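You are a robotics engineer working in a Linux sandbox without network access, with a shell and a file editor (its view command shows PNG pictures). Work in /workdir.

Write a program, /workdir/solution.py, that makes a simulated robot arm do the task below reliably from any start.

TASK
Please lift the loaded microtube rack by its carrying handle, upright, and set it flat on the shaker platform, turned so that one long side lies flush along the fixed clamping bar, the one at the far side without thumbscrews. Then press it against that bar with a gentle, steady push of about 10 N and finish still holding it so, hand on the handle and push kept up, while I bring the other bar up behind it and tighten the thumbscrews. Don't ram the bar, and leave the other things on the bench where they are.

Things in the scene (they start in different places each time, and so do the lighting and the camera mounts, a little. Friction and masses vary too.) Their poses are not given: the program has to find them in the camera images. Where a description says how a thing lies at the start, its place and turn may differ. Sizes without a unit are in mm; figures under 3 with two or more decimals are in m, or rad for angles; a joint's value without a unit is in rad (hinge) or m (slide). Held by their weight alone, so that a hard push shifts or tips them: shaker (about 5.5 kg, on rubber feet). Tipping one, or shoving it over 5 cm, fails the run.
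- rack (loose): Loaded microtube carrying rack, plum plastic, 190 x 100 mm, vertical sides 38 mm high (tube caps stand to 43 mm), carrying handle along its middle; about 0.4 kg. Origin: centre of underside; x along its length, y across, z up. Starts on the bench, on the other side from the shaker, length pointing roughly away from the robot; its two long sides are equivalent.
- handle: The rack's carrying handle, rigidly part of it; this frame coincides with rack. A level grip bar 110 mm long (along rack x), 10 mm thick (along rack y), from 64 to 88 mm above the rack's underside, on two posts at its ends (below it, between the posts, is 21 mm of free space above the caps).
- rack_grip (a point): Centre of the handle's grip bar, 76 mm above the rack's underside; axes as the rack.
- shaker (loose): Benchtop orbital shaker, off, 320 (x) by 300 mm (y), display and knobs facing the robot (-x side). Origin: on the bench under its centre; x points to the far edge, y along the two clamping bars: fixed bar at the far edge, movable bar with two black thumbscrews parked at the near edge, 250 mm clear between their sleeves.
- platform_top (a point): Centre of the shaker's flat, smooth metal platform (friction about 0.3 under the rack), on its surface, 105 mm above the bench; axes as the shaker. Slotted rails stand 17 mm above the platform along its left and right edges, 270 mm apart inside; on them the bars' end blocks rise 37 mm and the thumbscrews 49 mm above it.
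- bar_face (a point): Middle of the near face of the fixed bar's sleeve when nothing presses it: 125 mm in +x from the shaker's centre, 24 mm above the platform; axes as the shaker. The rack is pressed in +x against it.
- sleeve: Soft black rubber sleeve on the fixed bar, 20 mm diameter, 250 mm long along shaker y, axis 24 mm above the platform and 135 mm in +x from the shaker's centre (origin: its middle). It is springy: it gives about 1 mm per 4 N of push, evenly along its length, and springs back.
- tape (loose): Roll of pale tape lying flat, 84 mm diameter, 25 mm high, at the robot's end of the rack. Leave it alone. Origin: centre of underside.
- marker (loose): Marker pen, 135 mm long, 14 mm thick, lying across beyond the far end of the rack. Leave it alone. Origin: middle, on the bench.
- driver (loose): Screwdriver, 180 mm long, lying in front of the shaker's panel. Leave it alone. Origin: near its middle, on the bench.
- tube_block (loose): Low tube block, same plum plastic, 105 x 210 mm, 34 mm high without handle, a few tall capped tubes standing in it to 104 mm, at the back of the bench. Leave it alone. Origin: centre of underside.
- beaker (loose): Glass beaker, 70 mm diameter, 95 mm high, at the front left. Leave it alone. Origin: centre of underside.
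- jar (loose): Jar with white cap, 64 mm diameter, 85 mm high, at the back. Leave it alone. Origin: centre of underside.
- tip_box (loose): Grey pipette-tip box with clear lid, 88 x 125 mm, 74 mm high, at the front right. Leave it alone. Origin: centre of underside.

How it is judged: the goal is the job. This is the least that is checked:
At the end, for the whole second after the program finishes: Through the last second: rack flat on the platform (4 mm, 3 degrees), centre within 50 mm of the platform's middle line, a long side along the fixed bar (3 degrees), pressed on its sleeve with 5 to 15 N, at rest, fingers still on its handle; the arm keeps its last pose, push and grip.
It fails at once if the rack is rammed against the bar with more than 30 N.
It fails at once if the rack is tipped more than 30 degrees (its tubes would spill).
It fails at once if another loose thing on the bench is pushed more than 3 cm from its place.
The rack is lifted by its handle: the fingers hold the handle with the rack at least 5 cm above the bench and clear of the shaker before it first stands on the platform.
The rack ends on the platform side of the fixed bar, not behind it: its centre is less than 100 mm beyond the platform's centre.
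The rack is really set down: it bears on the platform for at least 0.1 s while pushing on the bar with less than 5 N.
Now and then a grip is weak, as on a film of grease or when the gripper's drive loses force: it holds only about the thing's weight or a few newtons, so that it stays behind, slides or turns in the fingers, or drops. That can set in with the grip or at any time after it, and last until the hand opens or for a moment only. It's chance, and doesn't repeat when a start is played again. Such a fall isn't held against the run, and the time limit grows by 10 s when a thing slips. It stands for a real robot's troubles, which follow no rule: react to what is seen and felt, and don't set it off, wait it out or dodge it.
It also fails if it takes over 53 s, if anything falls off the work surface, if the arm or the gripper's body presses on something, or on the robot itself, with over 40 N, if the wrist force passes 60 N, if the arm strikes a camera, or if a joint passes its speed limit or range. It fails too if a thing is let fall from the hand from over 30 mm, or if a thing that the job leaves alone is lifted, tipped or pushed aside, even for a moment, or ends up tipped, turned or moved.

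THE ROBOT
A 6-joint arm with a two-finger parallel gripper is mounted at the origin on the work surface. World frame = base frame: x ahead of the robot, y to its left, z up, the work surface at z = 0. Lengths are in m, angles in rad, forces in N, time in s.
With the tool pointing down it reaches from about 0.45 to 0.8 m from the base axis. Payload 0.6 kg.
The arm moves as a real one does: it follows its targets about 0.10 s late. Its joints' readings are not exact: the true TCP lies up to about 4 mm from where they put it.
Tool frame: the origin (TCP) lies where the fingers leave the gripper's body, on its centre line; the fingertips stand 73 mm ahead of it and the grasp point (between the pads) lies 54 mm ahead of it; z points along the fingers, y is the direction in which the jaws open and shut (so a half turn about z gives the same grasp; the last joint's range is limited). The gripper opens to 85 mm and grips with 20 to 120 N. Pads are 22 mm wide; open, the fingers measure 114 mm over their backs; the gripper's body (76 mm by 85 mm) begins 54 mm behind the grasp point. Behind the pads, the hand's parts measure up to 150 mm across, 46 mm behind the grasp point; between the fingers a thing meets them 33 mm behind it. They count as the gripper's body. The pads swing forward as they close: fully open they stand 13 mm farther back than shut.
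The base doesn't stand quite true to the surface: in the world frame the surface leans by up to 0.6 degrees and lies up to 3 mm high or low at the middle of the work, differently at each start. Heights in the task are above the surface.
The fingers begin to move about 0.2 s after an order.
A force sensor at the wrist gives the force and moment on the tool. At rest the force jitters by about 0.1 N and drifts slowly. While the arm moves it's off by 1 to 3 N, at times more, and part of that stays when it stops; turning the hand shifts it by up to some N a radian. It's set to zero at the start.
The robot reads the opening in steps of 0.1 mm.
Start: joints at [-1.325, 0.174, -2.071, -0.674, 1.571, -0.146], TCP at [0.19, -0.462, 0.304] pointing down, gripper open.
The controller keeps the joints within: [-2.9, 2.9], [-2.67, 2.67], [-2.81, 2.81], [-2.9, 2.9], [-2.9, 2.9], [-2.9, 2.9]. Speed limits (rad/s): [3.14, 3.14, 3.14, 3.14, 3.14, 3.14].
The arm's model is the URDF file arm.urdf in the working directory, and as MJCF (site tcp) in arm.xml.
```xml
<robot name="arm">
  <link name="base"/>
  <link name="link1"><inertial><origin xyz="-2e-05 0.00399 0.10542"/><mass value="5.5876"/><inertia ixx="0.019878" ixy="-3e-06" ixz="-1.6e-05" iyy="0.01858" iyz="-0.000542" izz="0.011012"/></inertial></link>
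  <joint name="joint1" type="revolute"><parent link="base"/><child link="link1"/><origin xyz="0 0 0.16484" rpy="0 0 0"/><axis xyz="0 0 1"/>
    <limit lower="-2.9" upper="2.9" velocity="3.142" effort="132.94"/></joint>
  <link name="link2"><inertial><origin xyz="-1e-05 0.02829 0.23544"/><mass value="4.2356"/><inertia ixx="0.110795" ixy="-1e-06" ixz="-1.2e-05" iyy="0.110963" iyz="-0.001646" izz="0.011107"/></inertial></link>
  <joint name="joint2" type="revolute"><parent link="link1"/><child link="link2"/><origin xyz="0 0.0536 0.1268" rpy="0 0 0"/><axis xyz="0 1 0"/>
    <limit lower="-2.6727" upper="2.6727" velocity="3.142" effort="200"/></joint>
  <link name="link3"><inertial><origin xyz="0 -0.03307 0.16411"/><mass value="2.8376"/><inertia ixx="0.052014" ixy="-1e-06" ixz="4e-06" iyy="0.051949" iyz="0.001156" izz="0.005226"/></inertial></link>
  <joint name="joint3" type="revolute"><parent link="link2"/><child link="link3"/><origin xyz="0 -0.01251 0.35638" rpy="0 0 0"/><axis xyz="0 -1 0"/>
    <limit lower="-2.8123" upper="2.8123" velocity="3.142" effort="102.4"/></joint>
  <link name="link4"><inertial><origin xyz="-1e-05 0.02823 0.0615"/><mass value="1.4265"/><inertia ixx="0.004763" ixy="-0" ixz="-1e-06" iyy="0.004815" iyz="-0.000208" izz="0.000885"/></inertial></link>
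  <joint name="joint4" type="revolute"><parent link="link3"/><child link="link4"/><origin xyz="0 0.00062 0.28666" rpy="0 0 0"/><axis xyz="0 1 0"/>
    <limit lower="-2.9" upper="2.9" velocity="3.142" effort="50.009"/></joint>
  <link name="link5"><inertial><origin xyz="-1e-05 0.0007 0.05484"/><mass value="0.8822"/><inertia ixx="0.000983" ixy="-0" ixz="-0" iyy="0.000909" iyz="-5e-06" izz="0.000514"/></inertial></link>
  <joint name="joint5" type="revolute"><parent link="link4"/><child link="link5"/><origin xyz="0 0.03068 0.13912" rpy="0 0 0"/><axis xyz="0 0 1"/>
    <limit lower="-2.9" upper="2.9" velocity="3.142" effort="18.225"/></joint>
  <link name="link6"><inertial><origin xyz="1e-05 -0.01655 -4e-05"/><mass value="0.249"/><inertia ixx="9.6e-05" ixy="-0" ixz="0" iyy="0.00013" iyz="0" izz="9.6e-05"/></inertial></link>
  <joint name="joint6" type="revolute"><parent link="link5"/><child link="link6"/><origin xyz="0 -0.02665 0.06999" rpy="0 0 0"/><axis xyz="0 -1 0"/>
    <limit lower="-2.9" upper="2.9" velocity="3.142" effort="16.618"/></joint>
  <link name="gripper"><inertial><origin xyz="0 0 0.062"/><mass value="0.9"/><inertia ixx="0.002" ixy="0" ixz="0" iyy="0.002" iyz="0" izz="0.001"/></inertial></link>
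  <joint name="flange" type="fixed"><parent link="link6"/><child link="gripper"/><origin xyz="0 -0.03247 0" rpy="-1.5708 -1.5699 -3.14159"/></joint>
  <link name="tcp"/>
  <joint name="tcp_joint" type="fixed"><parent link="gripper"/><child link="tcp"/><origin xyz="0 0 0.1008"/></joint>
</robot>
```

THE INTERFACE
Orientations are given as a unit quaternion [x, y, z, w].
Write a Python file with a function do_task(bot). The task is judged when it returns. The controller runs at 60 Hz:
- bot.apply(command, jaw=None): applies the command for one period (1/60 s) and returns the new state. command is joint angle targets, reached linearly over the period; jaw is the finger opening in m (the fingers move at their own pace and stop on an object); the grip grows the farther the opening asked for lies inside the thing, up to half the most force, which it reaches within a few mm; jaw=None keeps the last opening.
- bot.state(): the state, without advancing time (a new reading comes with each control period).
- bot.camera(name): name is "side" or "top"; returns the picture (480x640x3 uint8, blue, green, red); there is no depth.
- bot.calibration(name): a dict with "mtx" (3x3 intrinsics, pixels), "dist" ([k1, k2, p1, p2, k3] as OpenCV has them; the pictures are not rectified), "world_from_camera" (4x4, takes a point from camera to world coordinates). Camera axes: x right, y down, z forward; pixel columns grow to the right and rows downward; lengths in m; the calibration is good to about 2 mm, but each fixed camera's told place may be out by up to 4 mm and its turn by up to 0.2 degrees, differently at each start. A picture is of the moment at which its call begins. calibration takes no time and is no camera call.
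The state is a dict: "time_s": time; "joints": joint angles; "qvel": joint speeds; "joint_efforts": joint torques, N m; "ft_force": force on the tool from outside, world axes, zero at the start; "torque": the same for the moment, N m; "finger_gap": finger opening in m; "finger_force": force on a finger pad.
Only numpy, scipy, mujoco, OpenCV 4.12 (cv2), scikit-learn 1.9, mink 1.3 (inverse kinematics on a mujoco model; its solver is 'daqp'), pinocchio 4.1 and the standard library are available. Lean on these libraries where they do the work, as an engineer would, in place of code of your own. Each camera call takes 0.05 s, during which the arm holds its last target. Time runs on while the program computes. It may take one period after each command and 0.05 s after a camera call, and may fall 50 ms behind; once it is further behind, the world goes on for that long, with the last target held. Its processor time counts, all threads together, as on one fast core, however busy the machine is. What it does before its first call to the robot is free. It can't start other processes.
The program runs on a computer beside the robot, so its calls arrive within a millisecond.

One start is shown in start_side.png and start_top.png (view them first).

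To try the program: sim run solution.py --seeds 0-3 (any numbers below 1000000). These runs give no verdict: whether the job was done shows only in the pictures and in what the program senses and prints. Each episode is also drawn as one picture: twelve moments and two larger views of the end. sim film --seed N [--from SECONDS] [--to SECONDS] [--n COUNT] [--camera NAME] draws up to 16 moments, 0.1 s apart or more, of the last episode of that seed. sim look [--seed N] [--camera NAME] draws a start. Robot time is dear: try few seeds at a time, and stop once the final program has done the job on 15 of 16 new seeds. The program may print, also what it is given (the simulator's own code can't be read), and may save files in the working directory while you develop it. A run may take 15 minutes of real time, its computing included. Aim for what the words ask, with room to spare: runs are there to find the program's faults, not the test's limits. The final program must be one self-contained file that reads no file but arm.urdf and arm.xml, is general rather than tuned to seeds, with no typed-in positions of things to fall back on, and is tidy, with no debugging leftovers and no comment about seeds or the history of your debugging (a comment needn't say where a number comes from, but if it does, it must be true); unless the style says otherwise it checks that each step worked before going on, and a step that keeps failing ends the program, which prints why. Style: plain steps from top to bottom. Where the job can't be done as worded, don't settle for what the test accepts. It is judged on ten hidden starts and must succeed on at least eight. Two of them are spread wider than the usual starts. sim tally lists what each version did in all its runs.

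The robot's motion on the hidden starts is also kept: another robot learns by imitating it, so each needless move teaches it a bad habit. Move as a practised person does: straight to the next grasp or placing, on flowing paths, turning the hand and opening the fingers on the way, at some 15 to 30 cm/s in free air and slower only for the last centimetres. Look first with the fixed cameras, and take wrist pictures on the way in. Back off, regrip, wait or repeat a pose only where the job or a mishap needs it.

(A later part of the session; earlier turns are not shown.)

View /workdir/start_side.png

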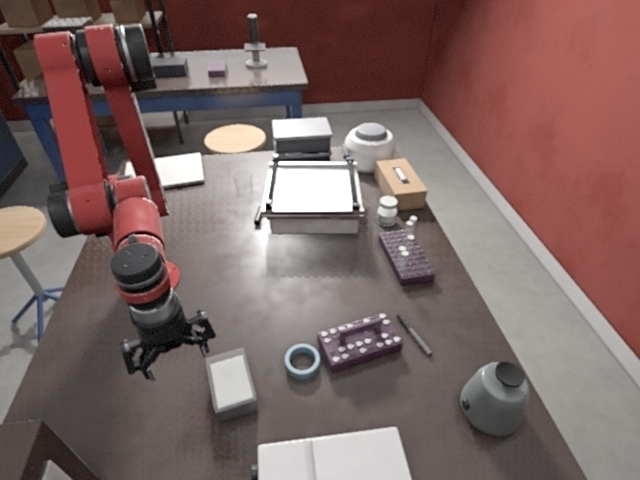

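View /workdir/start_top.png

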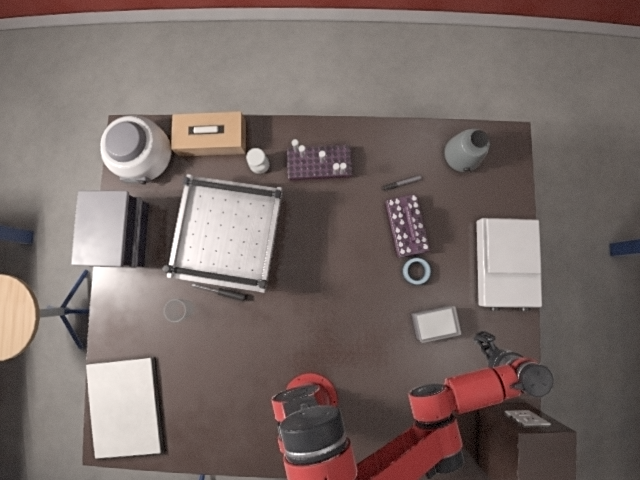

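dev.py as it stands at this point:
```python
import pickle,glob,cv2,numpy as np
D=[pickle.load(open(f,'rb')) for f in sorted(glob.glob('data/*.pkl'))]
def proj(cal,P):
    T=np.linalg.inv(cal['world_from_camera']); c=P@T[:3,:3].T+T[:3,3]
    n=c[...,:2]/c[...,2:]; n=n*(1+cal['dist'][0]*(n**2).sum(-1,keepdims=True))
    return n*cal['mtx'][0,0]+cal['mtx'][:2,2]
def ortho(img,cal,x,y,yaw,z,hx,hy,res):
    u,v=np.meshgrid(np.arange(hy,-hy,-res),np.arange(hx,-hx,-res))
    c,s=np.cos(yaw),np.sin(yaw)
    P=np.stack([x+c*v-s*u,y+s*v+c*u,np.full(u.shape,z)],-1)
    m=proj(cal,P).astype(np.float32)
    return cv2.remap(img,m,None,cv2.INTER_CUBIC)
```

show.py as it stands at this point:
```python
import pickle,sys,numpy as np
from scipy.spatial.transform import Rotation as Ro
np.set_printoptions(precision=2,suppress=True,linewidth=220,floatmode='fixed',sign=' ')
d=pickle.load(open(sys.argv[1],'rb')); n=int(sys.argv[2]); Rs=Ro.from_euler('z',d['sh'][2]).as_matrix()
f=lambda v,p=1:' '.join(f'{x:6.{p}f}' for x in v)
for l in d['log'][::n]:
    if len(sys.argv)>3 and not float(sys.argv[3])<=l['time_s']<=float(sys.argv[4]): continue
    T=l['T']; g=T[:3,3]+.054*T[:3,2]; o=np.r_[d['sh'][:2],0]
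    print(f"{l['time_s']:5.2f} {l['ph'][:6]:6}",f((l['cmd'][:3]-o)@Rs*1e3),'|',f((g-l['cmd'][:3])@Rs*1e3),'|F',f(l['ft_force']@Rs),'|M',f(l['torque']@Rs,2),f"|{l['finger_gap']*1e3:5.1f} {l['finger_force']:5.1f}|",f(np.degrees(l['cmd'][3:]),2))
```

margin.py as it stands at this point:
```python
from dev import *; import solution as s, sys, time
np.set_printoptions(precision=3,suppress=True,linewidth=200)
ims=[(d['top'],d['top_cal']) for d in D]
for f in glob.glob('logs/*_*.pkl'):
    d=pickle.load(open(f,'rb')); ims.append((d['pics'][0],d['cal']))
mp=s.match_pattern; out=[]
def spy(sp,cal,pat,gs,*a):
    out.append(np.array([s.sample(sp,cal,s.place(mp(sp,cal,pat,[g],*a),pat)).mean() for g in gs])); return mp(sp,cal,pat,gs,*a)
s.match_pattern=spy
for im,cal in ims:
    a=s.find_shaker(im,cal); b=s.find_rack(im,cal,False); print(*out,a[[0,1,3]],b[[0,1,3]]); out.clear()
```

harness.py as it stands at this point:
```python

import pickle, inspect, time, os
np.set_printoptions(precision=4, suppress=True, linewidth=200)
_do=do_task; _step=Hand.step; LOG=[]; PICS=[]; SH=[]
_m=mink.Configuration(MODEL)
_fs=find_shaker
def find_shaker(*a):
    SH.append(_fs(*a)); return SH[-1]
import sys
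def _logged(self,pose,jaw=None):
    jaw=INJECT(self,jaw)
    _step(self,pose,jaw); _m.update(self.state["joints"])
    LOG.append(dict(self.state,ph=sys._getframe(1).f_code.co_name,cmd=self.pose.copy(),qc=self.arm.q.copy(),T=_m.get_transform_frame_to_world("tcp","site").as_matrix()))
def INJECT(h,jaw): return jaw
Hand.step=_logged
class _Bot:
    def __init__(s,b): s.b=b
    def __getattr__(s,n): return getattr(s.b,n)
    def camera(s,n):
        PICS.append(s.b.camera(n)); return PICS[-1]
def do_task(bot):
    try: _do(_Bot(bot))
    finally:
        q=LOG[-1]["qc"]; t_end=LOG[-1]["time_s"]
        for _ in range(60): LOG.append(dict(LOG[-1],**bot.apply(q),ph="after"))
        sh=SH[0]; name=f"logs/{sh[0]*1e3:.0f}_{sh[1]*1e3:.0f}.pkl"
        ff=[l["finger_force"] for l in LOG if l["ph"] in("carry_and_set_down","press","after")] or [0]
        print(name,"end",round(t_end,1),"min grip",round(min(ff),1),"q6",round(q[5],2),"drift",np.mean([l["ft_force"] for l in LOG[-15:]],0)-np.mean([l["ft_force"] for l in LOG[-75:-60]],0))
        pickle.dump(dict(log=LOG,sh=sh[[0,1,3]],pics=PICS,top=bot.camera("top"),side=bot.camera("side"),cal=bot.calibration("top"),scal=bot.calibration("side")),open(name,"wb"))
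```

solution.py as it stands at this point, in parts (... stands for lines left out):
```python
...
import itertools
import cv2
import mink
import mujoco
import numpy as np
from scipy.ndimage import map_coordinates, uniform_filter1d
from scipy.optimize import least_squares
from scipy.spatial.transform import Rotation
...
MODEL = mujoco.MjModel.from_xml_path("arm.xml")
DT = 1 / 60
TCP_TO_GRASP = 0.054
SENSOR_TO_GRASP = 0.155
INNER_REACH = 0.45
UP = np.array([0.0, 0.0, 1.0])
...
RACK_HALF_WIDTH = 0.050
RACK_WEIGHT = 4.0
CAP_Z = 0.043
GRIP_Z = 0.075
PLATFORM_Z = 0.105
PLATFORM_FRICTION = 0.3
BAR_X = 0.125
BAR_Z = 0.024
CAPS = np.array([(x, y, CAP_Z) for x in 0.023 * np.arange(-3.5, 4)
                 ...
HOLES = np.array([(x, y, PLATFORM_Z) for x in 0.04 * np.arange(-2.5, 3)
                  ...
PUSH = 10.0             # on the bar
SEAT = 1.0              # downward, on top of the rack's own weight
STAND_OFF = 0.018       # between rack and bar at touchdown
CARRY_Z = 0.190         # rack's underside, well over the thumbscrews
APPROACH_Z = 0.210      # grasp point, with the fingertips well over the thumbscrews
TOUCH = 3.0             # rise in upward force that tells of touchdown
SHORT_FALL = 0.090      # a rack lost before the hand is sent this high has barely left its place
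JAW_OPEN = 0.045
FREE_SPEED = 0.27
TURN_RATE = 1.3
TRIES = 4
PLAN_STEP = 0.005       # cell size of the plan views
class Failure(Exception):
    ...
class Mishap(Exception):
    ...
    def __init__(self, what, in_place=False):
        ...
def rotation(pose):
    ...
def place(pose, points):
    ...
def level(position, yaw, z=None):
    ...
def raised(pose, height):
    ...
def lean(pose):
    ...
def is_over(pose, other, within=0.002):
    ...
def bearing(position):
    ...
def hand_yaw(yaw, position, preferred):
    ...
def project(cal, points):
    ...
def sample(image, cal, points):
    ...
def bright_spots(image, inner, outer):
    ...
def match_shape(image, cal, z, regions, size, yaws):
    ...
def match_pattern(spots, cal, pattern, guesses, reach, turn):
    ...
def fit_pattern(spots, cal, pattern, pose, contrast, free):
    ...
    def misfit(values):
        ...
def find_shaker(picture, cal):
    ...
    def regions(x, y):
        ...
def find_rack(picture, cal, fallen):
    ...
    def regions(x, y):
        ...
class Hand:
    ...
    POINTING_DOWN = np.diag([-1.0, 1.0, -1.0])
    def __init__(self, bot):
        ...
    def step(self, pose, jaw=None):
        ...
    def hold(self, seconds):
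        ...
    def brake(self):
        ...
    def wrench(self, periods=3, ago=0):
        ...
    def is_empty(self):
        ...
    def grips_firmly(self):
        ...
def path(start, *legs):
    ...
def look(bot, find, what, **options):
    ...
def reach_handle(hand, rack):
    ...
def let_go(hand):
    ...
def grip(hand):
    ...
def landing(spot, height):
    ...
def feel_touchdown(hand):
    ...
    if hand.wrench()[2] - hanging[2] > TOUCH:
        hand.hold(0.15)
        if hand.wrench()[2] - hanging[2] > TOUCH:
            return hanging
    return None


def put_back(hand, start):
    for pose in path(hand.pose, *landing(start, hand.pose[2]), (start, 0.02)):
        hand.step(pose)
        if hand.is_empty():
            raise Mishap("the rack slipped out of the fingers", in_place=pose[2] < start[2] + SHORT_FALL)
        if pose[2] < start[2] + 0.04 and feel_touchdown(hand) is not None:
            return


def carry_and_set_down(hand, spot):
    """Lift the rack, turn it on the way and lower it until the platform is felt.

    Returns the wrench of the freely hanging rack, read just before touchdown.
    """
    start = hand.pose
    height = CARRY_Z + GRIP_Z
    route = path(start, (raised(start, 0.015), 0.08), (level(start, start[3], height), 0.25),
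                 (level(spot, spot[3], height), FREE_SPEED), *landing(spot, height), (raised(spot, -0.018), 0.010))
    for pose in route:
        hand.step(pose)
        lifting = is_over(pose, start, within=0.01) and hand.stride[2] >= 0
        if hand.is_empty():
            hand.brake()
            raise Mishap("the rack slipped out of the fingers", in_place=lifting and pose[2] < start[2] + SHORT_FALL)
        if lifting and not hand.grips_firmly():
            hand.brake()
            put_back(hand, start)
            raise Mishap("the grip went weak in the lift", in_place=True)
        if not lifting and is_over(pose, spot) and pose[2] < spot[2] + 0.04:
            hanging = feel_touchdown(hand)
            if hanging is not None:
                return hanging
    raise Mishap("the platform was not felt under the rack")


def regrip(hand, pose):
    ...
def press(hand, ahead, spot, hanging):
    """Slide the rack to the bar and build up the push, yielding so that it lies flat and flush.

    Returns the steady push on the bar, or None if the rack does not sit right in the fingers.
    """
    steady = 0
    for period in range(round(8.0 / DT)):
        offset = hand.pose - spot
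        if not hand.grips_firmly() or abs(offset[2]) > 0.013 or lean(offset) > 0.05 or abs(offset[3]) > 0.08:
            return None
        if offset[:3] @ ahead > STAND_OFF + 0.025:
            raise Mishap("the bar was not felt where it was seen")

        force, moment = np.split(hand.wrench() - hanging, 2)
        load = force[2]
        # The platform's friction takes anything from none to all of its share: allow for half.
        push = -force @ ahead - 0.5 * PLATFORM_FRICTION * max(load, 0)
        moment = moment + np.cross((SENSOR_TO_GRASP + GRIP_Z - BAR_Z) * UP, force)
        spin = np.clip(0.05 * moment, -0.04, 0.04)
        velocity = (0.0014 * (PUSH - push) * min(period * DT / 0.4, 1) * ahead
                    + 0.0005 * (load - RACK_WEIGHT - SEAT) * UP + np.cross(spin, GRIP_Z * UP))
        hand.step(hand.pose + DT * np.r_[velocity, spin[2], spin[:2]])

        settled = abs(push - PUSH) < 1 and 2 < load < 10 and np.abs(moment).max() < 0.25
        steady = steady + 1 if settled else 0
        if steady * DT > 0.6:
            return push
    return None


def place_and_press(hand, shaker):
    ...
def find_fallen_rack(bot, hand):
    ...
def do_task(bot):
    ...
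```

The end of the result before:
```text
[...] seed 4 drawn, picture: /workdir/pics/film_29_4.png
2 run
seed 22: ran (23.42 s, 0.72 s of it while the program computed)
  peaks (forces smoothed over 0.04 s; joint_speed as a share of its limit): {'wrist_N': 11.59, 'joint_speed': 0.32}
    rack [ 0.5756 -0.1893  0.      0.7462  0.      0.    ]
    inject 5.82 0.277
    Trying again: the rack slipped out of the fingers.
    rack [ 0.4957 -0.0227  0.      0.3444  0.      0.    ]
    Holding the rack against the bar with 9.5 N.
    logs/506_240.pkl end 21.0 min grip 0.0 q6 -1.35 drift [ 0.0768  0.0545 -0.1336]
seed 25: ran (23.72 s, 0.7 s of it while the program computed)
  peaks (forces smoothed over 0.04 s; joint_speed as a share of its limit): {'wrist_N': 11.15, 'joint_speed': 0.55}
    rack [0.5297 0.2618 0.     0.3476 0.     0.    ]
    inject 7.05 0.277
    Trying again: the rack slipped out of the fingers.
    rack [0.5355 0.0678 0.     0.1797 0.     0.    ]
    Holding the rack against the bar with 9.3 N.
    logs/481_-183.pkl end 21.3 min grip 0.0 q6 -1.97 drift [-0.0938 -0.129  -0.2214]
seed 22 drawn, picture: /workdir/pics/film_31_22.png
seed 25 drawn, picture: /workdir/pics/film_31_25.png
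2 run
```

```bash
cd /workdir; python - <<'E'
s=open('solution.py').read()
s=s.replace('''def put_back(hand, start):
    for pose in path(hand.pose, *landing(start, hand.pose[2]), (start, 0.02)):
''','''def put_back(hand, start):
    """Lower the rack to where it was lifted from."""
    above = raised(start, hand.pose[2] - start[2])
    for pose in path(hand.pose, (above, 0.1), *landing(start, above[2]), (start, 0.02)):
''')
open('solution.py','w').write(s)
E
cat > inject2.py <<'E'

_inj={"t":None,"done":False}
def INJECT(h,jaw):
    t=h.state["time_s"]; ph=sys._getframe(2).f_code.co_name
    if _inj["t"] is None and WHEN(h,ph): _inj["t"]=t; print("inject",round(t,2))
    if _inj["t"] is None or _inj["done"]: return jaw
    if ph=="let_go": _inj["done"]=True; return jaw
    return JAW if t<_inj["t"]+DUR else 0.0
E
(cat solution.py harness.py inject2.py; echo "JAW=0.0102;DUR=99;WHEN=lambda h,ph: ph=='press' and np.linalg.norm(h.wrench()[:2])>8") > ti.py; sim run ti.py --seeds 26 | grep -v printed:
(cat solution.py harness.py inject2.py; echo "JAW=0.0104;DUR=0.07;WHEN=lambda h,ph: ph.startswith('carry') and h.pose[2]>.2645") > ti.py; sim run ti.py --seeds 27 | grep -v printed:
(cat solution.py harness.py inject2.py | sed 's/range(60): LOG/range(480): LOG/'; echo "JAW=0.0104;DUR=99;WHEN=lambda h,ph: ph.startswith('carry') and h.stride[2]<0 and h.pose[2]<.21") > ti.py; sim run ti.py --seeds 24 | grep -v printed:
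cat > endchk.py <<'E'
from dev import *; import solution as s, sys
from scipy.optimize import least_squares
for f in sorted(glob.glob('logs/*_*.pkl')):
    d=pickle.load(open(f,'rb')); sh=s.level((*d['sh'][:2],0),d['sh'][2]); cal=d['cal']
    g=s.level(s.place(sh,(.0775,0,.105)),sh[3]+np.pi/2)
    caps=s.bright_spots(np.log(d['top'][...,1].astype(np.float32)+10),1.2,3.)
    p=s.match_pattern(caps,cal,s.CAPS,[g],.009,.075); p,n=s.fit_pattern(caps,cal,s.CAPS,p,.17,[0,1,3])
    r=(p-sh)[:3]@s.rotation(sh); L=d['log'][-1]
    print(f,n,'x,y mm',(r[:2]*1e3).round(1),'yaw',np.degrees(p[3]-g[3]).round(1),'hand lean',np.degrees(L['cmd'][4:]).round(1),'hand yaw',((np.degrees(L['cmd'][3]-g[3])+90)%180-90).round(1),'z',round(L['cmd'][2]*1e3,1))
E
python endchk.py
```

```text
seed 26: ran (25.41 s, 0.24 s of it while the program computed)
  peaks (forces smoothed over 0.04 s; joint_speed as a share of its limit): {'wrist_N': 11.94, 'joint_speed': 0.35}
    Trying again: the grip went weak in the lift.
    inject 16.07
    The rack does not sit right in the fingers: gripping again.
    The rack does not sit right in the fingers: gripping again.
    Holding the rack against the bar with 9.5 N.
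    logs/481_-301.pkl end 23.0 min grip 13.5 q6 0.9 drift [ 0.0165 -0.0387 -0.3014]
seed 26 drawn, picture: /workdir/pics/film_32_26.png
1 run
seed 27: ran (22.1 s, 0.7 s of it while the program computed)
  peaks (forces smoothed over 0.04 s; joint_speed as a share of its limit): {'wrist_N': 10.94, 'joint_speed': 0.41}
    inject 5.22
    Trying again: the rack slipped out of the fingers.
    Holding the rack against the bar with 9.4 N.
    logs/457_284.pkl end 19.7 min grip 0.0 q6 2.01 drift [ 0.029   0.1359 -0.2914]
seed 27 drawn, picture: /workdir/pics/film_33_27.png
1 run
seed 24: ran (24.94 s, 0.24 s of it while the program computed)
  peaks (forces smoothed over 0.04 s; joint_speed as a share of its limit): {'wrist_N': 11.38, 'joint_speed': 0.42}
    inject 3.74
    Trying again: the grip went weak in the lift.
    Holding the rack against the bar with 9.5 N.
    logs/463_334.pkl end 15.5 min grip 8.6 q6 2.01 drift [-0.0028  0.0596 -0.0339]
seed 24 drawn, picture: /workdir/pics/film_34_24.png
1 run
logs/439_-329.pkl 11 x,y mm [78.5  8.8] yaw -0.0 hand lean [0.  0.6] hand yaw -0.2 z 187.4
logs/454_-339.pkl 11 x,y mm [77.5  6.2] yaw 0.0 hand lean [-0.1 -0.1] hand yaw -0.1 z 182.3
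logs/457_284.pkl 12 x,y mm [78.6  5.2] yaw -1.0 hand lean [ 0.2 -0.5] hand yaw -0.5 z 186.2
logs/463_334.pkl 11 x,y mm [78.5  4.9] yaw -0.7 hand lean [ 0.5 -0.3] hand yaw -0.5 z 188.0
logs/479_137.pkl 11 x,y mm [79.   1.4] yaw -0.2 hand lean [1.4 0.7] hand yaw 0.4 z 176.6
logs/479_74.pkl 13 x,y mm [77.7 -1.6] yaw 0.0 hand lean [-0.4 -0.8] hand yaw -0.3 z 181.9
logs/481_-183.pkl 11 x,y mm [78.2  6.3] yaw 0.3 hand lean [1.1 0.6] hand yaw -0.3 z 188.5
logs/481_-301.pkl 11 x,y mm [78.1 -1.7] yaw 0.2 hand lean [-0.1  0.2] hand yaw -0.0 z 183.3
logs/486_-176.pkl 14 x,y mm [78.1  3.8] yaw -0.0 hand lean [-2.  -0.1] hand yaw -0.1 z 170.1
logs/489_278.pkl 13 x,y mm [77.5  0.4] yaw -0.0 hand lean [ 0.  -0.3] hand yaw -0.4 z 183.5
logs/504_-240.pkl 11 x,y mm [77.8  0.5] yaw 0.1 hand lean [-0.5 -0. ] hand yaw -0.1 z 187.5
logs/506_240.pkl 12 x,y mm [78.1  1.3] yaw -0.3 hand lean [0.3 0.3] hand yaw -0.2 z 182.8
```

```bash
cd /workdir; python show.py logs/481_-301.pkl 6 15.9 21.5 | cut -c1-150;  python show.py logs/463_334.pkl 60 14 24 | cut -c1-150
```

```text
15.96 press    80.4    0.6  182.2 |   -1.4    0.4   -0.6 |F   -4.8    1.7    2.7 |M   0.33   0.85   0.02 |  9.0  61.8|  94.64  -0.45   0.07
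16.06 press    81.2    0.6  182.3 |   -1.4    0.4   -0.7 |F   -7.9    3.3    4.6 |M   0.63   1.45   0.01 |  9.0  61.9|  94.64  -0.47   0.04
16.16 press    81.6    0.6  182.5 |   -1.5    0.3   -0.9 |F   -8.8    3.9    5.4 |M   0.77   1.78   0.00 |  9.0  62.1|  94.65  -0.48   0.01
16.26 press    81.9    0.6  182.7 |   -1.6    0.3   -1.1 |F   -9.4    3.9    5.6 |M   0.79   1.89   0.01 |  9.0  62.1|  94.65  -0.49  -0.01
16.36 let_go   82.0    0.6  182.7 |   -1.5    0.3   -1.2 |F   -7.9    3.3    4.2 |M   0.65   1.60  -0.03 | 10.2   4.0|  94.65  -0.49  -0.02
16.46 let_go   82.0    0.6  182.7 |   -1.4    0.3   -1.2 |F   -8.1    3.1    4.2 |M   0.66   1.64  -0.03 | 10.2   4.1|  94.65  -0.49  -0.02
16.56 let_go   82.0    0.6  182.7 |   -0.6    0.6   -1.4 |F   -0.5    0.2   -0.7 |M  -0.02   0.00  -0.01 | 18.6   0.0|  94.65  -0.49  -0.02
16.66 let_go   82.0    0.6  182.7 |    0.2    0.5   -0.4 |F   -0.1    0.2   -0.1 |M   0.01  -0.02  -0.00 | 33.6   0.0|  94.65  -0.49  -0.02
16.76 regrip   82.0    0.6  182.7 |    0.2    0.6   -0.6 |F   -0.1    0.2   -0.4 |M   0.01  -0.01   0.01 | 44.8   0.0|  94.65  -0.49  -0.02
16.86 regrip   81.5    0.6  182.5 |    0.8    0.5   -0.1 |F   -0.1    0.2   -0.2 |M  -0.01  -0.00  -0.00 | 45.0   0.0|  94.66  -0.45  -0.02
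16.96 regrip   80.3    0.5  182.0 |    2.1    0.7    0.4 |F    0.1    0.2   -0.1 |M   0.00  -0.03   0.01 | 45.0   0.0|  94.68  -0.35  -0.01
17.06 regrip   78.8    0.3  181.3 |    2.1    0.7    0.4 |F    0.4   -0.2    0.4 |M   0.02  -0.01  -0.01 | 45.0   0.0|  94.71  -0.23  -0.01
17.16 regrip   77.4    0.2  180.7 |    1.6    0.5    0.3 |F    0.0   -0.1   -0.0 |M   0.01  -0.01   0.00 | 45.0   0.0|  94.74  -0.12  -0.00
17.26 regrip   76.3    0.0  180.2 |    1.2    0.2    0.4 |F   -0.3   -0.0   -0.1 |M  -0.01   0.00  -0.00 | 45.0   0.0|  94.75  -0.03  -0.00
17.36 regrip   76.0    0.0  180.0 |    0.3    0.0    0.1 |F   -0.1    0.1   -0.4 |M   0.00   0.00  -0.00 | 45.0   0.0|  94.76  -0.00  -0.00
17.46 hold     76.0    0.0  180.0 |    0.0   -0.0    0.0 |F    0.1   -0.0   -0.4 |M  -0.00  -0.00  -0.01 | 45.0   0.0|  94.76   0.00  -0.00
17.56 hold     76.0    0.0  180.0 |    0.1   -0.0    0.1 |F   -0.1   -0.1   -0.3 |M   0.00  -0.01  -0.01 | 45.0   0.0|  94.76   0.00  -0.00
17.66 grip     76.0    0.0  180.0 |    0.1    0.0    0.0 |F    0.2    0.3   -0.5 |M  -0.02  -0.01  -0.00 | 45.0   0.0|  94.76   0.00  -0.00
17.76 grip     76.0    0.0  180.0 |    0.1   -0.0    0.0 |F    0.1   -0.0   -0.4 |M  -0.01  -0.01   0.00 | 45.0   0.0|  94.76   0.00  -0.00
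17.86 grip     76.0    0.0  180.0 |    0.0    0.0   -0.0 |F    0.3    0.0   -0.4 |M  -0.00  -0.01  -0.01 | 34.3   0.0|  94.76   0.00  -0.00
17.96 grip     76.0    0.0  180.0 |   -0.0    0.0   -0.1 |F    0.0    0.2   -0.6 |M  -0.00  -0.01  -0.01 | 19.2   0.0|  94.76   0.00  -0.00
18.06 press    76.0    0.0  180.0 |    0.2    0.1    0.3 |F   -0.1    0.6   -0.4 |M   0.08   0.22   0.04 |  9.0  60.8|  94.76  -0.00   0.01
18.16 press    76.3    0.0  180.0 |   -0.1   -0.0    0.3 |F    0.5    0.6    1.3 |M   0.10   0.23  -0.00 |  9.0  61.0|  94.77  -0.01   0.08
18.26 press    77.0    0.0  180.0 |   -0.8   -0.0    0.3 |F    0.3    0.7   -0.1 |M   0.08   0.03  -0.01 |  9.0  60.8|  94.77  -0.02   0.14
18.36 press    78.0    0.0  180.0 |   -1.5   -0.1    0.3 |F   -1.1    1.0   -0.0 |M   0.16   0.34  -0.02 |  9.0  60.9|  94.77  -0.02   0.17
18.46 press    79.2    0.0  180.0 |   -1.7   -0.5    0.3 |F   -1.4    0.3    0.1 |M   0.09   0.34  -0.01 |  9.0  60.9|  94.77  -0.03   0.19
18.56 press    80.5    0.0  180.0 |   -1.7   -0.5    0.3 |F   -4.3    1.2    2.3 |M   0.31   0.81  -0.06 |  9.0  61.2|  94.76  -0.02   0.21
18.66 press    81.3    0.0  180.1 |   -1.6   -0.6    0.1 |F   -7.5    2.9    4.8 |M   0.53   1.46  -0.03 |  9.0  61.6|  94.75  -0.02   0.19
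18.76 let_go   81.4    0.0  180.1 |   -1.5   -0.9   -0.5 |F   -6.0    0.6    1.9 |M   0.12   1.13  -0.01 |  9.6  23.6|  94.75  -0.02   0.18
18.86 let_go   81.4    0.0  180.1 |   -1.4   -0.9   -0.5 |F   -6.3    1.0    2.1 |M   0.12   1.22   0.00 |  9.6  22.9|  94.75  -0.02   0.18
18.96 let_go   81.4    0.0  180.1 |   -0.2    0.1   -0.3 |F    0.3    0.3   -0.2 |M   0.04  -0.02  -0.01 | 20.4   0.0|  94.75  -0.02   0.18
19.06 let_go   81.4    0.0  180.1 |    0.2    0.0    0.1 |F   -0.0    0.3    0.1 |M  -0.01   0.01  -0.00 | 35.4   0.0|  94.75  -0.02   0.18
19.16 regrip   81.3    0.0  180.1 |    0.3    0.2    0.0 |F    0.1    0.4   -0.0 |M   0.01  -0.01   0.00 | 45.0   0.0|  94.75  -0.02   0.18
19.26 regrip   80.8    0.0  180.1 |    0.9    0.1    0.0 |F   -0.1   -0.1   -0.3 |M  -0.00  -0.00   0.00 | 45.0   0.0|  94.75  -0.02   0.16
19.36 regrip   79.5    0.0  180.1 |    2.0    0.3   -0.0 |F   -0.1    0.2   -0.0 |M  -0.01  -0.02  -0.00 | 45.0   0.0|  94.75  -0.01   0.13
19.46 regrip   78.0    0.0  180.0 |    1.8    0.6   -0.6 |F   -0.4    0.2   -0.7 |M  -0.00   0.00   0.00 | 45.0   0.0|  94.76  -0.01   0.08
19.56 regrip   76.6    0.0  180.0 |    1.6    0.3   -0.3 |F   -0.1   -0.0   -0.1 |M  -0.00   0.00   0.00 | 45.0   0.0|  94.76  -0.00   0.04
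19.66 regrip   75.6    0.0  180.0 |    1.0    0.1   -0.0 |F   -0.0    0.0    0.2 |M   0.01   0.01  -0.00 | 45.0   0.0|  94.76  -0.00   0.01
19.76 regrip   75.4    0.0  180.0 |    0.3    0.0   -0.1 |F   -0.2   -0.2   -0.2 |M   0.00   0.01  -0.01 | 45.0   0.0|  94.76   0.00   0.00
19.86 hold     75.4    0.0  180.0 |    0.1    0.0    0.0 |F    0.1   -0.1   -0.2 |M   0.00   0.01   0.00 | 45.0   0.0|  94.76   0.00   0.00
19.96 hold     75.4    0.0  180.0 |    0.1    0.0    0.0 |F    0.0    0.0   -0.2 |M  -0.00  -0.00  -0.01 | 45.0   0.0|  94.76   0.00   0.00
20.06 grip     75.4    0.0  180.0 |    0.0    0.0    0.0 |F   -0.1   -0.0   -0.1 |M   0.00   0.01  -0.01 | 45.0   0.0|  94.76   0.00   0.00
20.16 grip     75.4    0.0  180.0 |    0.0    0.0   -0.0 |F   -0.1    0.1   -0.2 |M   0.01  -0.00  -0.00 | 45.0   0.0|  94.76   0.00   0.00
20.26 grip     75.4    0.0  180.0 |    0.0    0.1   -0.1 |F    0.3   -0.1   -0.1 |M   0.01  -0.01   0.01 | 31.7   0.0|  94.76   0.00   0.00
20.36 grip     75.4    0.0  180.0 |    0.0    0.0   -0.0 |F   -0.1   -0.1   -0.1 |M   0.01   0.00  -0.00 | 16.8   0.0|  94.76   0.00   0.00
20.46 press    75.4   -0.0  180.0 |    0.4    0.1    0.4 |F    0.8    1.5    2.9 |M   0.30   0.15   0.01 |  9.0  62.7|  94.76   0.01  -0.00
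20.56 press    75.8   -0.0  180.1 |   -0.0    0.0    0.4 |F    0.7    0.7    1.5 |M   0.15   0.13  -0.00 |  9.0  62.4|  94.76  -0.00   0.05
20.66 press    76.5    0.0  180.1 |   -0.8    0.0    0.4 |F    0.7    0.7    0.4 |M   0.13   0.01  -0.01 |  9.0  62.3|  94.76  -0.02   0.11
20.76 press    77.6    0.0  180.1 |   -1.6   -0.2    0.3 |F   -0.9    1.2    0.5 |M   0.21   0.31   0.00 |  9.0  62.3|  94.76  -0.04   0.15
20.86 press    78.9    0.0  180.1 |   -1.8   -0.6    0.3 |F   -1.2    0.1    0.7 |M   0.11   0.31  -0.02 |  9.0  62.3|  94.75  -0.04   0.18
20.96 press    80.3    0.0  180.1 |   -1.7   -0.6    0.2 |F   -3.0    0.4    1.8 |M   0.21   0.59  -0.04 |  9.0  62.5|  94.75  -0.02   0.19
21.06 press    81.2   -0.0  180.2 |   -1.7   -0.6    0.2 |F   -7.0    2.3    5.1 |M   0.57   1.37  -0.05 |  9.0  62.9|  94.74  -0.01   0.17
21.16 press    81.7   -0.0  180.4 |   -1.6   -0.6   -0.0 |F   -9.0    3.7    6.2 |M   0.73   1.79  -0.03 |  9.0  63.0|  94.73   0.00   0.15
21.26 press    82.0   -0.0  180.7 |   -1.7   -0.7   -0.3 |F   -9.6    3.5    6.2 |M   0.73   1.90  -0.03 |  9.0  63.1|  94.72  -0.01   0.12
21.36 press    82.2    0.0  180.9 |   -1.8   -0.7   -0.5 |F   -9.3    3.6    5.7 |M   0.69   1.91  -0.01 |  9.0  63.0|  94.71  -0.02   0.10
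21.46 press    82.5    0.0  181.2 |   -2.0   -0.7   -0.7 |F   -9.3    3.1    5.2 |M   0.63   1.92  -0.03 |  9.0  62.9|  94.71  -0.03   0.09
14.36 press    83.8   -0.7  186.6 |   -2.0    0.0   -1.5 |F  -10.1   -2.8    4.3 |M  -0.60   2.00  -0.10 |  9.0  62.3|  89.97   0.50  -0.35
15.36 press    85.2   -0.7  187.8 |   -2.7    0.0   -2.5 |F  -10.6   -2.8    3.2 |M  -0.56   2.22  -0.02 |  9.0  62.1|  89.83   0.52  -0.29
16.36 after    85.4   -0.7  188.0 |   -2.9    0.0   -2.7 |F  -10.4   -2.7    2.9 |M  -0.57   2.24  -0.01 |  9.0  62.1|  89.82   0.52  -0.26
17.36 after    85.4   -0.7  188.0 |   -2.9    0.0   -2.7 |F  -10.7   -2.5    2.9 |M  -0.57   2.23  -0.01 |  9.0  62.1|  89.82   0.52  -0.26
18.36 after    85.4   -0.7  188.0 |   -2.9    0.0   -2.7 |F  -10.9   -2.6    3.0 |M  -0.55   2.24   0.00 |  9.0  62.1|  89.82   0.52  -0.26
19.36 after    85.4   -0.7  188.0 |   -2.9    0.0   -2.7 |F  -10.6   -2.5    3.0 |M  -0.56   2.23  -0.00 |  9.0  62.1|  89.82   0.52  -0.26
20.36 after    85.4   -0.7  188.0 |   -2.9    0.0   -2.7 |F  -10.6   -2.5    3.0 |M  -0.55   2.23  -0.01 |  9.0  62.1|  89.82   0.52  -0.26
21.36 after    85.4   -0.7  188.0 |   -2.9    0.0   -2.7 |F  -10.6   -2.6    3.0 |M  -0.56   2.24   0.00 |  9.0  62.1|  89.82   0.52  -0.26
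22.36 after    85.4   -0.7  188.0 |   -2.9    0.0   -2.7 |F  -10.6   -2.6    3.0 |M  -0.55   2.23  -0.01 |  9.0  62.1|  89.82   0.52  -0.26
23.36 after    85.4   -0.7  188.0 |   -2.9    0.0   -2.7 |F  -10.7   -2.5    2.6 |M  -0.54   2.22  -0.00 |  9.0  62.1|  89.82   0.52  -0.26
```

```bash
cd /workdir; python - <<'E'
s=open('solution.py').read()
s=s.replace("hand.stride[2] >= 0","hand.stride[2] > -1e-6")
s=s.replace('''    steady = 0
    for period in range(round(8.0 / DT)):
        offset = hand.pose - spot
        if not hand.grips_firmly() or abs(offset[2]) > 0.013 or lean(offset) > 0.05 or abs(offset[3]) > 0.08:
            return None
''','''    touchdown = hand.pose[2]
    if abs(touchdown - spot[2]) > 0.012:
        return None
    steady = 0
    for period in range(round(8.0 / DT)):
        offset = hand.pose - spot
        askew = lean(offset) > 0.05 or abs(offset[3]) > 0.08 or abs(hand.pose[2] - touchdown) > 0.010
        if askew or not hand.grips_firmly():
            return None
''')
open('solution.py','w').write(s)
E
cat solution.py harness.py > t.py; sim run t.py --seeds 6,8 | grep -v printed:
(cat solution.py harness.py inject2.py; echo "JAW=0.0104;DUR=99;WHEN=lambda h,ph: ph.startswith('carry') and h.stride[2]<-1e-4 and h.pose[2]<.215") > ti.py; sim run ti.py --seeds 24 | grep -v printed:; cat solution.py
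```

```text
seed 6: ran (16.15 s, 0.27 s of it while the program computed)
  peaks (forces smoothed over 0.04 s; joint_speed as a share of its limit): {'wrist_N': 11.21, 'joint_speed': 0.49}
    Holding the rack against the bar with 9.6 N.
    logs/445_-221.pkl end 13.8 min grip 61.9 q6 -2.05 drift [-0.069   0.0163 -0.1654]
seed 8: ran (20.47 s, 0.27 s of it while the program computed)
  peaks (forces smoothed over 0.04 s; joint_speed as a share of its limit): {'wrist_N': 10.8, 'joint_speed': 0.24}
    Trying again: the grip went weak in the lift.
    Holding the rack against the bar with 9.3 N.
    logs/570_-138.pkl end 18.1 min grip 41.6 q6 1.15 drift [-0.1582  0.0812  0.0172]
seed 6 drawn, picture: /workdir/pics/film_36_6.png
seed 8 drawn, picture: /workdir/pics/film_36_8.png
2 run
seed 24: ran (16.14 s, 0.24 s of it while the program computed)
  peaks (forces smoothed over 0.04 s; joint_speed as a share of its limit): {'wrist_N': 11.46, 'joint_speed': 0.42}
    inject 7.24
    The rack does not sit right in the fingers: gripping again.
    Holding the rack against the bar with 9.5 N.
    logs/463_334.pkl end 13.7 min grip 0.0 q6 2.01 drift [ 0.1704  0.1472 -0.2998]
seed 24 drawn, picture: /workdir/pics/film_37_24.png
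1 run
"""Carry the microtube rack to the shaker, set it down and hold it against the fixed bar.

A pose is the vector (x, y, z, yaw, lean about world x, lean about world y).
The hand's pose is that of its grasp point; its yaw is that of the handle it would grip.
"""
import itertools

import cv2
import mink
import mujoco
import numpy as np
from scipy.ndimage import map_coordinates, uniform_filter1d
from scipy.optimize import least_squares
from scipy.spatial.transform import Rotation

cv2.setNumThreads(1)

# Robot
MODEL = mujoco.MjModel.from_xml_path("arm.xml")
DT = 1 / 60
TCP_TO_GRASP = 0.054
SENSOR_TO_GRASP = 0.155
INNER_REACH = 0.45
UP = np.array([0.0, 0.0, 1.0])

# Rack and shaker
RACK_HALF_WIDTH = 0.050
RACK_WEIGHT = 4.0
CAP_Z = 0.043
GRIP_Z = 0.075
PLATFORM_Z = 0.105
PLATFORM_FRICTION = 0.3
BAR_X = 0.125
BAR_Z = 0.024
CAPS = np.array([(x, y, CAP_Z) for x in 0.023 * np.arange(-3.5, 4)
                 for y in (-0.0385, -0.018, 0.018, 0.0385)])
HOLES = np.array([(x, y, PLATFORM_Z) for x in 0.04 * np.arange(-2.5, 3)
                  for y in 0.04 * np.arange(-2.5, 3)])

# The job
PUSH = 10.0             # on the bar
SEAT = 1.0              # downward, on top of the rack's own weight
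STAND_OFF = 0.018       # between rack and bar at touchdown
CARRY_Z = 0.190         # rack's underside, well over the thumbscrews
APPROACH_Z = 0.210      # grasp point, with the fingertips well over the thumbscrews
TOUCH = 3.0             # rise in upward force that tells of touchdown
SHORT_FALL = 0.090      # a rack lost before the hand is sent this high has barely left its place
JAW_OPEN = 0.045
FREE_SPEED = 0.27
TURN_RATE = 1.3
TRIES = 4
PLAN_STEP = 0.005       # cell size of the plan views


class Failure(Exception):
    """The job cannot go on."""


class Mishap(Exception):
    """The rack has to be taken up again; in_place says that it stands where it was gripped."""

    def __init__(self, what, in_place=False):
        super().__init__(what)
        self.in_place = in_place


# ---------------------------------------------------------------- poses

def rotation(pose):
    return (Rotation.from_rotvec([pose[4], pose[5], 0]) * Rotation.from_rotvec(pose[3] * UP)).as_matrix()


def place(pose, points):
    """World coordinates of points given in the frame of a pose."""
    return pose[:3] + np.asarray(points) @ rotation(pose).T


def level(position, yaw, z=None):
    return np.array([position[0], position[1], position[2] if z is None else z, yaw, 0, 0])


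def raised(pose, height):
    return pose + [0, 0, height, 0, 0, 0]


def lean(pose):
    return np.hypot(pose[4], pose[5])


def is_over(pose, other, within=0.002):
    return np.linalg.norm(pose[:2] - other[:2]) < within


def bearing(position):
    return np.arctan2(position[1], position[0])


def hand_yaw(yaw, position, preferred):
    """Of the two hand yaws that suit a handle, the one nearer a preferred yaw that the wrist allows."""
    wrist_centred = bearing(position) + 3.0
    preferred = np.clip(preferred, wrist_centred - 1.1, wrist_centred + 1.1)
    return preferred + (yaw - preferred + np.pi / 2) % np.pi - np.pi / 2


# ---------------------------------------------------------------- seeing

def project(cal, points):
    frame = cal["world_from_camera"]
    local = (points - frame[:3, 3]) @ frame[:3, :3]
    ray = local[..., :2] / local[..., 2:]
    r2 = (ray ** 2).sum(-1, keepdims=True)
    k1, k2, _, _, k3 = cal["dist"]
    return ray * (1 + r2 * (k1 + r2 * (k2 + r2 * k3))) * np.diag(cal["mtx"])[:2] + cal["mtx"][:2, 2]


def sample(image, cal, points):
    pixels = project(cal, points)
    return map_coordinates(image, [pixels[..., 1], pixels[..., 0]], order=1)


def bright_spots(image, inner, outer):
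    return cv2.GaussianBlur(image, (0, 0), inner) - cv2.GaussianBlur(image, (0, 0), outer)


def match_shape(image, cal, z, regions, size, yaws):
    """The three likeliest rough (x, y, yaw) of a symmetric shape in the image's plan view at height z.

    regions(|x|, |y|) lists (weight, mask) pairs; the score is the weighted sum of their means.
    """
    x, y = np.meshgrid(np.arange(0.15, 1.0, PLAN_STEP), np.arange(-0.7, 0.7, PLAN_STEP), indexing="ij")
    plan = sample(image, cal, np.stack([x, y, np.full_like(x, z)], -1))
    cells = round(size / PLAN_STEP)
    u, v = np.mgrid[-cells:cells + 1, -cells:cells + 1] * PLAN_STEP
    scores = []
    for yaw in yaws:
        c, s = np.cos(yaw), np.sin(yaw)
        kernel = sum(w * mask / mask.sum() for w, mask in regions(abs(c * u + s * v), abs(c * v - s * u)))
        scores.append(cv2.filter2D(plan, -1, kernel.astype(np.float32)))
    scores = np.array(scores)
    matches = []
    for _ in range(3):
        turn, row, col = np.unravel_index(scores.argmax(), scores.shape)
        matches.append((x[row, col], y[row, col], yaws[turn]))
        scores[:, np.hypot(x - x[row, col], y - y[row, col]) < size] = -np.inf
    return matches


def match_pattern(spots, cal, pattern, guesses, reach, turn):
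    """The pose near one of the guesses that best puts a point pattern on the spots."""
    steps = np.arange(-reach, reach + 1e-6, 0.003)
    shifts = np.array([(dx, dy, 0) for dx in steps for dy in steps])
    best_score, best = -np.inf, None
    for guess, dyaw in itertools.product(guesses, np.arange(-turn, turn + 1e-6, 0.025)):
        pose = guess + [0, 0, 0, dyaw, 0, 0]
        scores = sample(spots, cal, place(pose, pattern) + shifts[:, None]).mean(1)
        if scores.max() > best_score:
            pose[:3] += shifts[scores.argmax()]
            best_score, best = scores.max(), pose
    return best


def fit_pattern(spots, cal, pattern, pose, contrast, free):
    """Fit the free entries of a pose to the spots' centres; also count the spots that agree."""
    window = np.mgrid[-2:3, -2:3].reshape(2, -1).T
    pose = pose.copy()

    def misfit(values):
        pose[free] = values
        return (project(cal, place(pose, seen)) - centres).ravel()

    for _ in range(3):
        seen = pattern[sample(spots, cal, place(pose, pattern)) > contrast]
        if len(seen) < 6:
            return pose, 0
        pixels = np.round(project(cal, place(pose, seen)))[:, None] + window
        weights = np.maximum(map_coordinates(spots, [pixels[..., 1], pixels[..., 0]], order=0), 0) ** 2
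        centres = (pixels * weights[..., None]).sum(1) / weights.sum(1, keepdims=True)
        errors = misfit(least_squares(misfit, pose[free], loss="soft_l1", f_scale=0.3).x)
    return pose, int((np.linalg.norm(errors.reshape(-1, 2), axis=1) < 0.7).sum())


def find_shaker(picture, cal):
    """Pose of the shaker: a bright platform between two dark sleeves, with a grid of holes."""
    def regions(x, y):
        return [(1.5, (x < 0.12) & (y < 0.15)), (0.5, (abs(x - 0.115) < 0.006) & (y < 0.12)),
                (-1, (abs(x - 0.135) < 0.008) & (y < 0.125)), (-1, (x < 0.12) & (abs(y - 0.17) < 0.012))]

    grey = np.log(picture.astype(np.float32).mean(2) + 10)
    yaws = np.radians(np.arange(-60, 61, 3))
    guesses = [level((x, y, 0), yaw) for x, y, yaw in match_shape(grey, cal, PLATFORM_Z + BAR_Z, regions, 0.22, yaws)]
    holes = -bright_spots(grey, 0.8, 2.0)
    pose = match_pattern(np.tanh(holes / 0.1), cal, HOLES, guesses, 0.015, 0.075)
    pose, count = fit_pattern(holes, cal, HOLES, pose, 0.02, [0, 1, 3])
    return pose if count >= 14 else None


def find_rack(picture, cal, fallen):
    """Pose of the rack: a lattice of white caps on plum. A fallen one may lie high or aslant."""
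    def regions(x, y):
        return [(1, (x < 0.09) & (abs(y - 0.028) < 0.018))]

    picture = picture.astype(np.float32)
    blue, green, red = cv2.split(cv2.GaussianBlur(picture, (0, 0), 1.0))
    plum = np.clip(10 * (np.minimum(blue, red) - green) / (green + 10), 0, 1)
    caps = bright_spots(np.log(picture[..., 1] + 10), 1.2, 3.0)
    caps_on_plum = np.clip(caps, 0, 0.3) * cv2.GaussianBlur(plum, (0, 0), 3.0)
    yaws = np.radians(np.arange(-90, 90, 6))
    heights = (0.0, 0.04, 0.08, 0.12) if fallen else (0.0,)
    guesses = [level((x, y, z), yaw) for z in heights
               for x, y, yaw in match_shape(caps_on_plum, cal, z + CAP_Z, regions, 0.11, yaws)]
    pose = match_pattern(caps, cal, CAPS, guesses, 0.021, 0.15)
    if fallen:
        pose, count = fit_pattern(caps, cal, CAPS, pose, 0.1, [0, 1, 2, 3, 4, 5])
        support = 0.0 if pose[2] < PLATFORM_Z / 2 else PLATFORM_Z
        if abs(pose[2] - support) > 0.02 or lean(pose) > 0.1:
            return pose if count >= 14 else None
        pose = level(pose, pose[3], support)
    pose, count = fit_pattern(caps, cal, CAPS, pose, 0.1, [0, 1, 3])
    return pose if count >= 14 else None


# ---------------------------------------------------------------- moving

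class Hand:
    """Sends hand poses to the arm, one each control period, and keeps what it felt."""

    POINTING_DOWN = np.diag([-1.0, 1.0, -1.0])

    def __init__(self, bot):
        self.bot = bot
        self.state = bot.state()
        self.wrenches = []
        self.arm = mink.Configuration(MODEL, self.state["joints"])
        self.task = mink.FrameTask("tcp", "site", position_cost=1.0, orientation_cost=1.0)
        tcp = self.arm.get_transform_frame_to_world("tcp", "site").as_matrix()
        fingers = tcp[:3, 2]
        self.pose = np.r_[tcp[:3, 3] + TCP_TO_GRASP * fingers, np.arctan2(-tcp[0, 1], tcp[1, 1]),
                          fingers[1], -fingers[0]]
        self.stride = np.zeros(6)

    def step(self, pose, jaw=None):
        self.stride = pose - self.pose
        self.pose = np.array(pose)
        axes = rotation(pose) @ self.POINTING_DOWN
        self.task.set_target(mink.SE3.from_rotation_and_translation(
            mink.SO3.from_matrix(axes), self.pose[:3] - TCP_TO_GRASP * axes[:, 2]))
        for _ in range(2):
            self.arm.integrate_inplace(mink.solve_ik(self.arm, [self.task], DT, "daqp", 1e-6), DT)
        if np.linalg.norm(self.task.compute_error(self.arm)) > 0.01:
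            raise Failure(f"the hand cannot reach {self.pose[:3].round(3)}")
        self.state = self.bot.apply(self.arm.q, jaw)
        self.wrenches.append(np.r_[self.state["ft_force"], self.state["torque"]])

    def hold(self, seconds):
        for _ in range(round(seconds / DT)):
            self.step(self.pose)

    def brake(self):
        for stride in np.linspace(self.stride, 0, 12):
            self.step(self.pose + stride)

    def wrench(self, periods=3, ago=0):
        """Mean force and moment over some periods that ended some periods ago."""
        end = len(self.wrenches) - ago
        return np.mean(self.wrenches[max(end - periods, 0):end], axis=0)

    def is_empty(self):
        return self.state["finger_gap"] < 0.004

    def grips_firmly(self):
        return 0.007 < self.state["finger_gap"] < 0.013 and self.state["finger_force"] > 45


def path(start, *legs):
    """Poses, one a period, along straight legs (goal, speed) with corners and ends rounded off."""
    poses = [start]
    for goal, speed in legs:
        begin = poses[-1]
        seconds = max(np.linalg.norm((goal - begin)[:3]) / speed, np.linalg.norm((goal - begin)[3:]) / TURN_RATE)
        leg = np.linspace(begin, goal, int(seconds / DT) + 2)[1:]
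        radius = np.hypot(leg[:, :1], leg[:, 1:2])
        leg[:, :2] *= np.maximum(1, min(INNER_REACH, np.hypot(*begin[:2]), np.hypot(*goal[:2])) / radius)
        poses.extend(leg)
    for width in (25, 11):
        poses = uniform_filter1d(np.pad(poses, ((width // 2,) * 2, (0, 0)), "edge"), width, axis=0, mode="nearest")
    return poses


# ---------------------------------------------------------------- steps

def look(bot, find, what, **options):
    for _ in range(TRIES):
        pose = find(bot.camera("top"), bot.calibration("top"), **options)
        if pose is not None:
            return pose
    raise Failure(f"the {what} was not found in the top camera's pictures")


def reach_handle(hand, rack):
    """Come in above the shaker's height and down around the handle, setting the fingers on the way."""
    grasp = np.r_[place(rack, GRIP_Z * UP), rack[3:]]
    grasp[3] = hand_yaw(rack[3], grasp, hand.pose[3] + bearing(grasp) - bearing(hand.pose))
    above = np.r_[place(grasp, max(APPROACH_Z - grasp[2], 0.08) * UP), grasp[3:]]
    near = np.r_[place(grasp, 0.02 * UP), grasp[3:]]
    if is_over(hand.pose, grasp, within=0.015):
        route = path(hand.pose, (grasp, 0.1))
    else:
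        route = path(hand.pose, (above, FREE_SPEED), (near, 0.2 if lean(rack) == 0 else 0.08), (grasp, 0.08))
    for pose in route:
        hand.step(pose, JAW_OPEN)
        if np.linalg.norm(hand.wrench()[:3]) > 15:
            raise Mishap("the hand touched something on its way to the handle")


def let_go(hand):
    for _ in range(round(1.5 / DT)):
        hand.step(hand.pose, JAW_OPEN)
        if hand.state["finger_gap"] > JAW_OPEN - 0.005:
            return
    raise Failure("the fingers do not open")


def grip(hand):
    """Close on the handle; if the grip comes out weak, open and close again."""
    for _ in range(TRIES):
        for _ in range(round(0.9 / DT)):
            hand.step(hand.pose, 0.0)
            if hand.grips_firmly():
                return
        if not 0.007 < hand.state["finger_gap"] < 0.02:
            raise Mishap("the fingers did not close on the handle")
        print("The grip is weak: gripping again.")
        let_go(hand)
    raise Failure("the fingers do not get a firm grip on the handle")


def landing(spot, height):
    """The ever slower legs down to a spot from a height; a rack that has slid touches early."""
    legs = [(raised(spot, 0.040), 0.15), (raised(spot, 0.020), 0.04), (raised(spot, 0.008), 0.025)]
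    return [leg for leg in legs if leg[0][2] < height]


def feel_touchdown(hand):
    """If the rack has just come to stand, the wrench that it gave hanging free; else None."""
    hanging = hand.wrench(15, ago=12)
    if hand.wrench()[2] - hanging[2] > TOUCH:
        hand.hold(0.15)
        if hand.wrench()[2] - hanging[2] > TOUCH:
            return hanging
    return None


def put_back(hand, start):
    """Lower the rack to where it was lifted from."""
    above = raised(start, hand.pose[2] - start[2])
    for pose in path(hand.pose, (above, 0.1), *landing(start, above[2]), (start, 0.02)):
        hand.step(pose)
        if hand.is_empty():
            raise Mishap("the rack slipped out of the fingers", in_place=pose[2] < start[2] + SHORT_FALL)
        if pose[2] < start[2] + 0.04 and feel_touchdown(hand) is not None:
            return


def carry_and_set_down(hand, spot):
    """Lift the rack, turn it on the way and lower it until the platform is felt.

    Returns the wrench of the freely hanging rack, read just before touchdown.
    """
    start = hand.pose
    height = CARRY_Z + GRIP_Z
    route = path(start, (raised(start, 0.015), 0.08), (level(start, start[3], height), 0.25),
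                 (level(spot, spot[3], height), FREE_SPEED), *landing(spot, height), (raised(spot, -0.018), 0.010))
    for pose in route:
        hand.step(pose)
        lifting = is_over(pose, start, within=0.01) and hand.stride[2] > -1e-6
        if hand.is_empty():
            hand.brake()
            raise Mishap("the rack slipped out of the fingers", in_place=lifting and pose[2] < start[2] + SHORT_FALL)
        if lifting and not hand.grips_firmly():
            hand.brake()
            put_back(hand, start)
            raise Mishap("the grip went weak in the lift", in_place=True)
        if not lifting and is_over(pose, spot) and pose[2] < spot[2] + 0.04:
            hanging = feel_touchdown(hand)
            if hanging is not None:
                return hanging
    raise Mishap("the platform was not felt under the rack")


def regrip(hand, pose):
    """Take the standing rack afresh. Returns the wrench that it would give hanging free."""
    let_go(hand)
    for step in path(hand.pose, (pose, 0.08)):
        hand.step(step)
    hand.hold(0.2)
    hanging = hand.wrench(8) - np.r_[RACK_WEIGHT * UP, 0, 0, 0]
    grip(hand)
    return hanging


def press(hand, ahead, spot, hanging):
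    """Slide the rack to the bar and build up the push, yielding so that it lies flat and flush.

    Returns the steady push on the bar, or None if the rack does not sit right in the fingers.
    """
    touchdown = hand.pose[2]
    if abs(touchdown - spot[2]) > 0.012:
        return None
    steady = 0
    for period in range(round(8.0 / DT)):
        offset = hand.pose - spot
        askew = lean(offset) > 0.05 or abs(offset[3]) > 0.08 or abs(hand.pose[2] - touchdown) > 0.010
        if askew or not hand.grips_firmly():
            return None
        if offset[:3] @ ahead > STAND_OFF + 0.025:
            raise Mishap("the bar was not felt where it was seen")

        force, moment = np.split(hand.wrench() - hanging, 2)
        load = force[2]
        # The platform's friction takes anything from none to all of its share: allow for half.
        push = -force @ ahead - 0.5 * PLATFORM_FRICTION * max(load, 0)
        moment = moment + np.cross((SENSOR_TO_GRASP + GRIP_Z - BAR_Z) * UP, force)
        spin = np.clip(0.05 * moment, -0.04, 0.04)
        velocity = (0.0014 * (PUSH - push) * min(period * DT / 0.4, 1) * ahead
                    + 0.0005 * (load - RACK_WEIGHT - SEAT) * UP + np.cross(spin, GRIP_Z * UP))
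        hand.step(hand.pose + DT * np.r_[velocity, spin[2], spin[:2]])

        settled = abs(push - PUSH) < 1 and 2 < load < 10 and np.abs(moment).max() < 0.25
        steady = steady + 1 if settled else 0
        if steady * DT > 0.6:
            return push
    return None


def place_and_press(hand, shaker):
    """With the rack in hand, bring it to the shaker and hold it against the bar."""
    ahead = rotation(shaker)[:, 0]
    position = place(shaker, (BAR_X - RACK_HALF_WIDTH - STAND_OFF, 0, PLATFORM_Z + GRIP_Z))
    spot = level(position, hand_yaw(shaker[3] + np.pi / 2, position, hand.pose[3]))
    hanging = carry_and_set_down(hand, spot)
    for _ in range(TRIES):
        push = press(hand, ahead, spot, hanging)
        if push is not None:
            return push
        print("The rack does not sit right in the fingers: gripping again.")
        slid = max((hand.pose - spot)[:3] @ ahead - 0.006, 0)
        hanging = regrip(hand, level(position + slid * ahead, spot[3]))
    raise Failure("the push on the bar does not settle")


def find_fallen_rack(bot, hand):
    """Take the arm out of the top camera's view of the rack, and look for it."""
    swing = np.copysign(0.6, hand.pose[1])
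    side = bearing(hand.pose) + swing
    height = CARRY_Z + GRIP_Z
    clear = level(INNER_REACH * np.array([np.cos(side), np.sin(side)]), hand.pose[3] + swing, height)
    for pose in path(hand.pose, (level(hand.pose, hand.pose[3], height), 0.2), (clear, FREE_SPEED)):
        hand.step(pose)
    rack = look(bot, find_rack, "fallen rack", fallen=True)
    if lean(rack) > np.radians(30):
        raise Failure("the rack has tipped over")
    return rack


def do_task(bot):
    try:
        shaker = look(bot, find_shaker, "shaker")
        rack = look(bot, find_rack, "rack", fallen=False)
        hand = Hand(bot)
        for tries_left in reversed(range(TRIES)):
            try:
                reach_handle(hand, rack)
                grip(hand)
                push = place_and_press(hand, shaker)
                print(f"Holding the rack against the bar with {push:.1f} N.")
                return
            except Mishap as mishap:
                if not tries_left:
                    raise Failure(f"{mishap}, on the last of {TRIES} tries") from mishap
                print(f"Trying again: {mishap}.")
                let_go(hand)
                if not mishap.in_place:
                    rack = find_fallen_rack(bot, hand)
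    except Failure as failure:
        print(f"Stopped: {failure}.")
```

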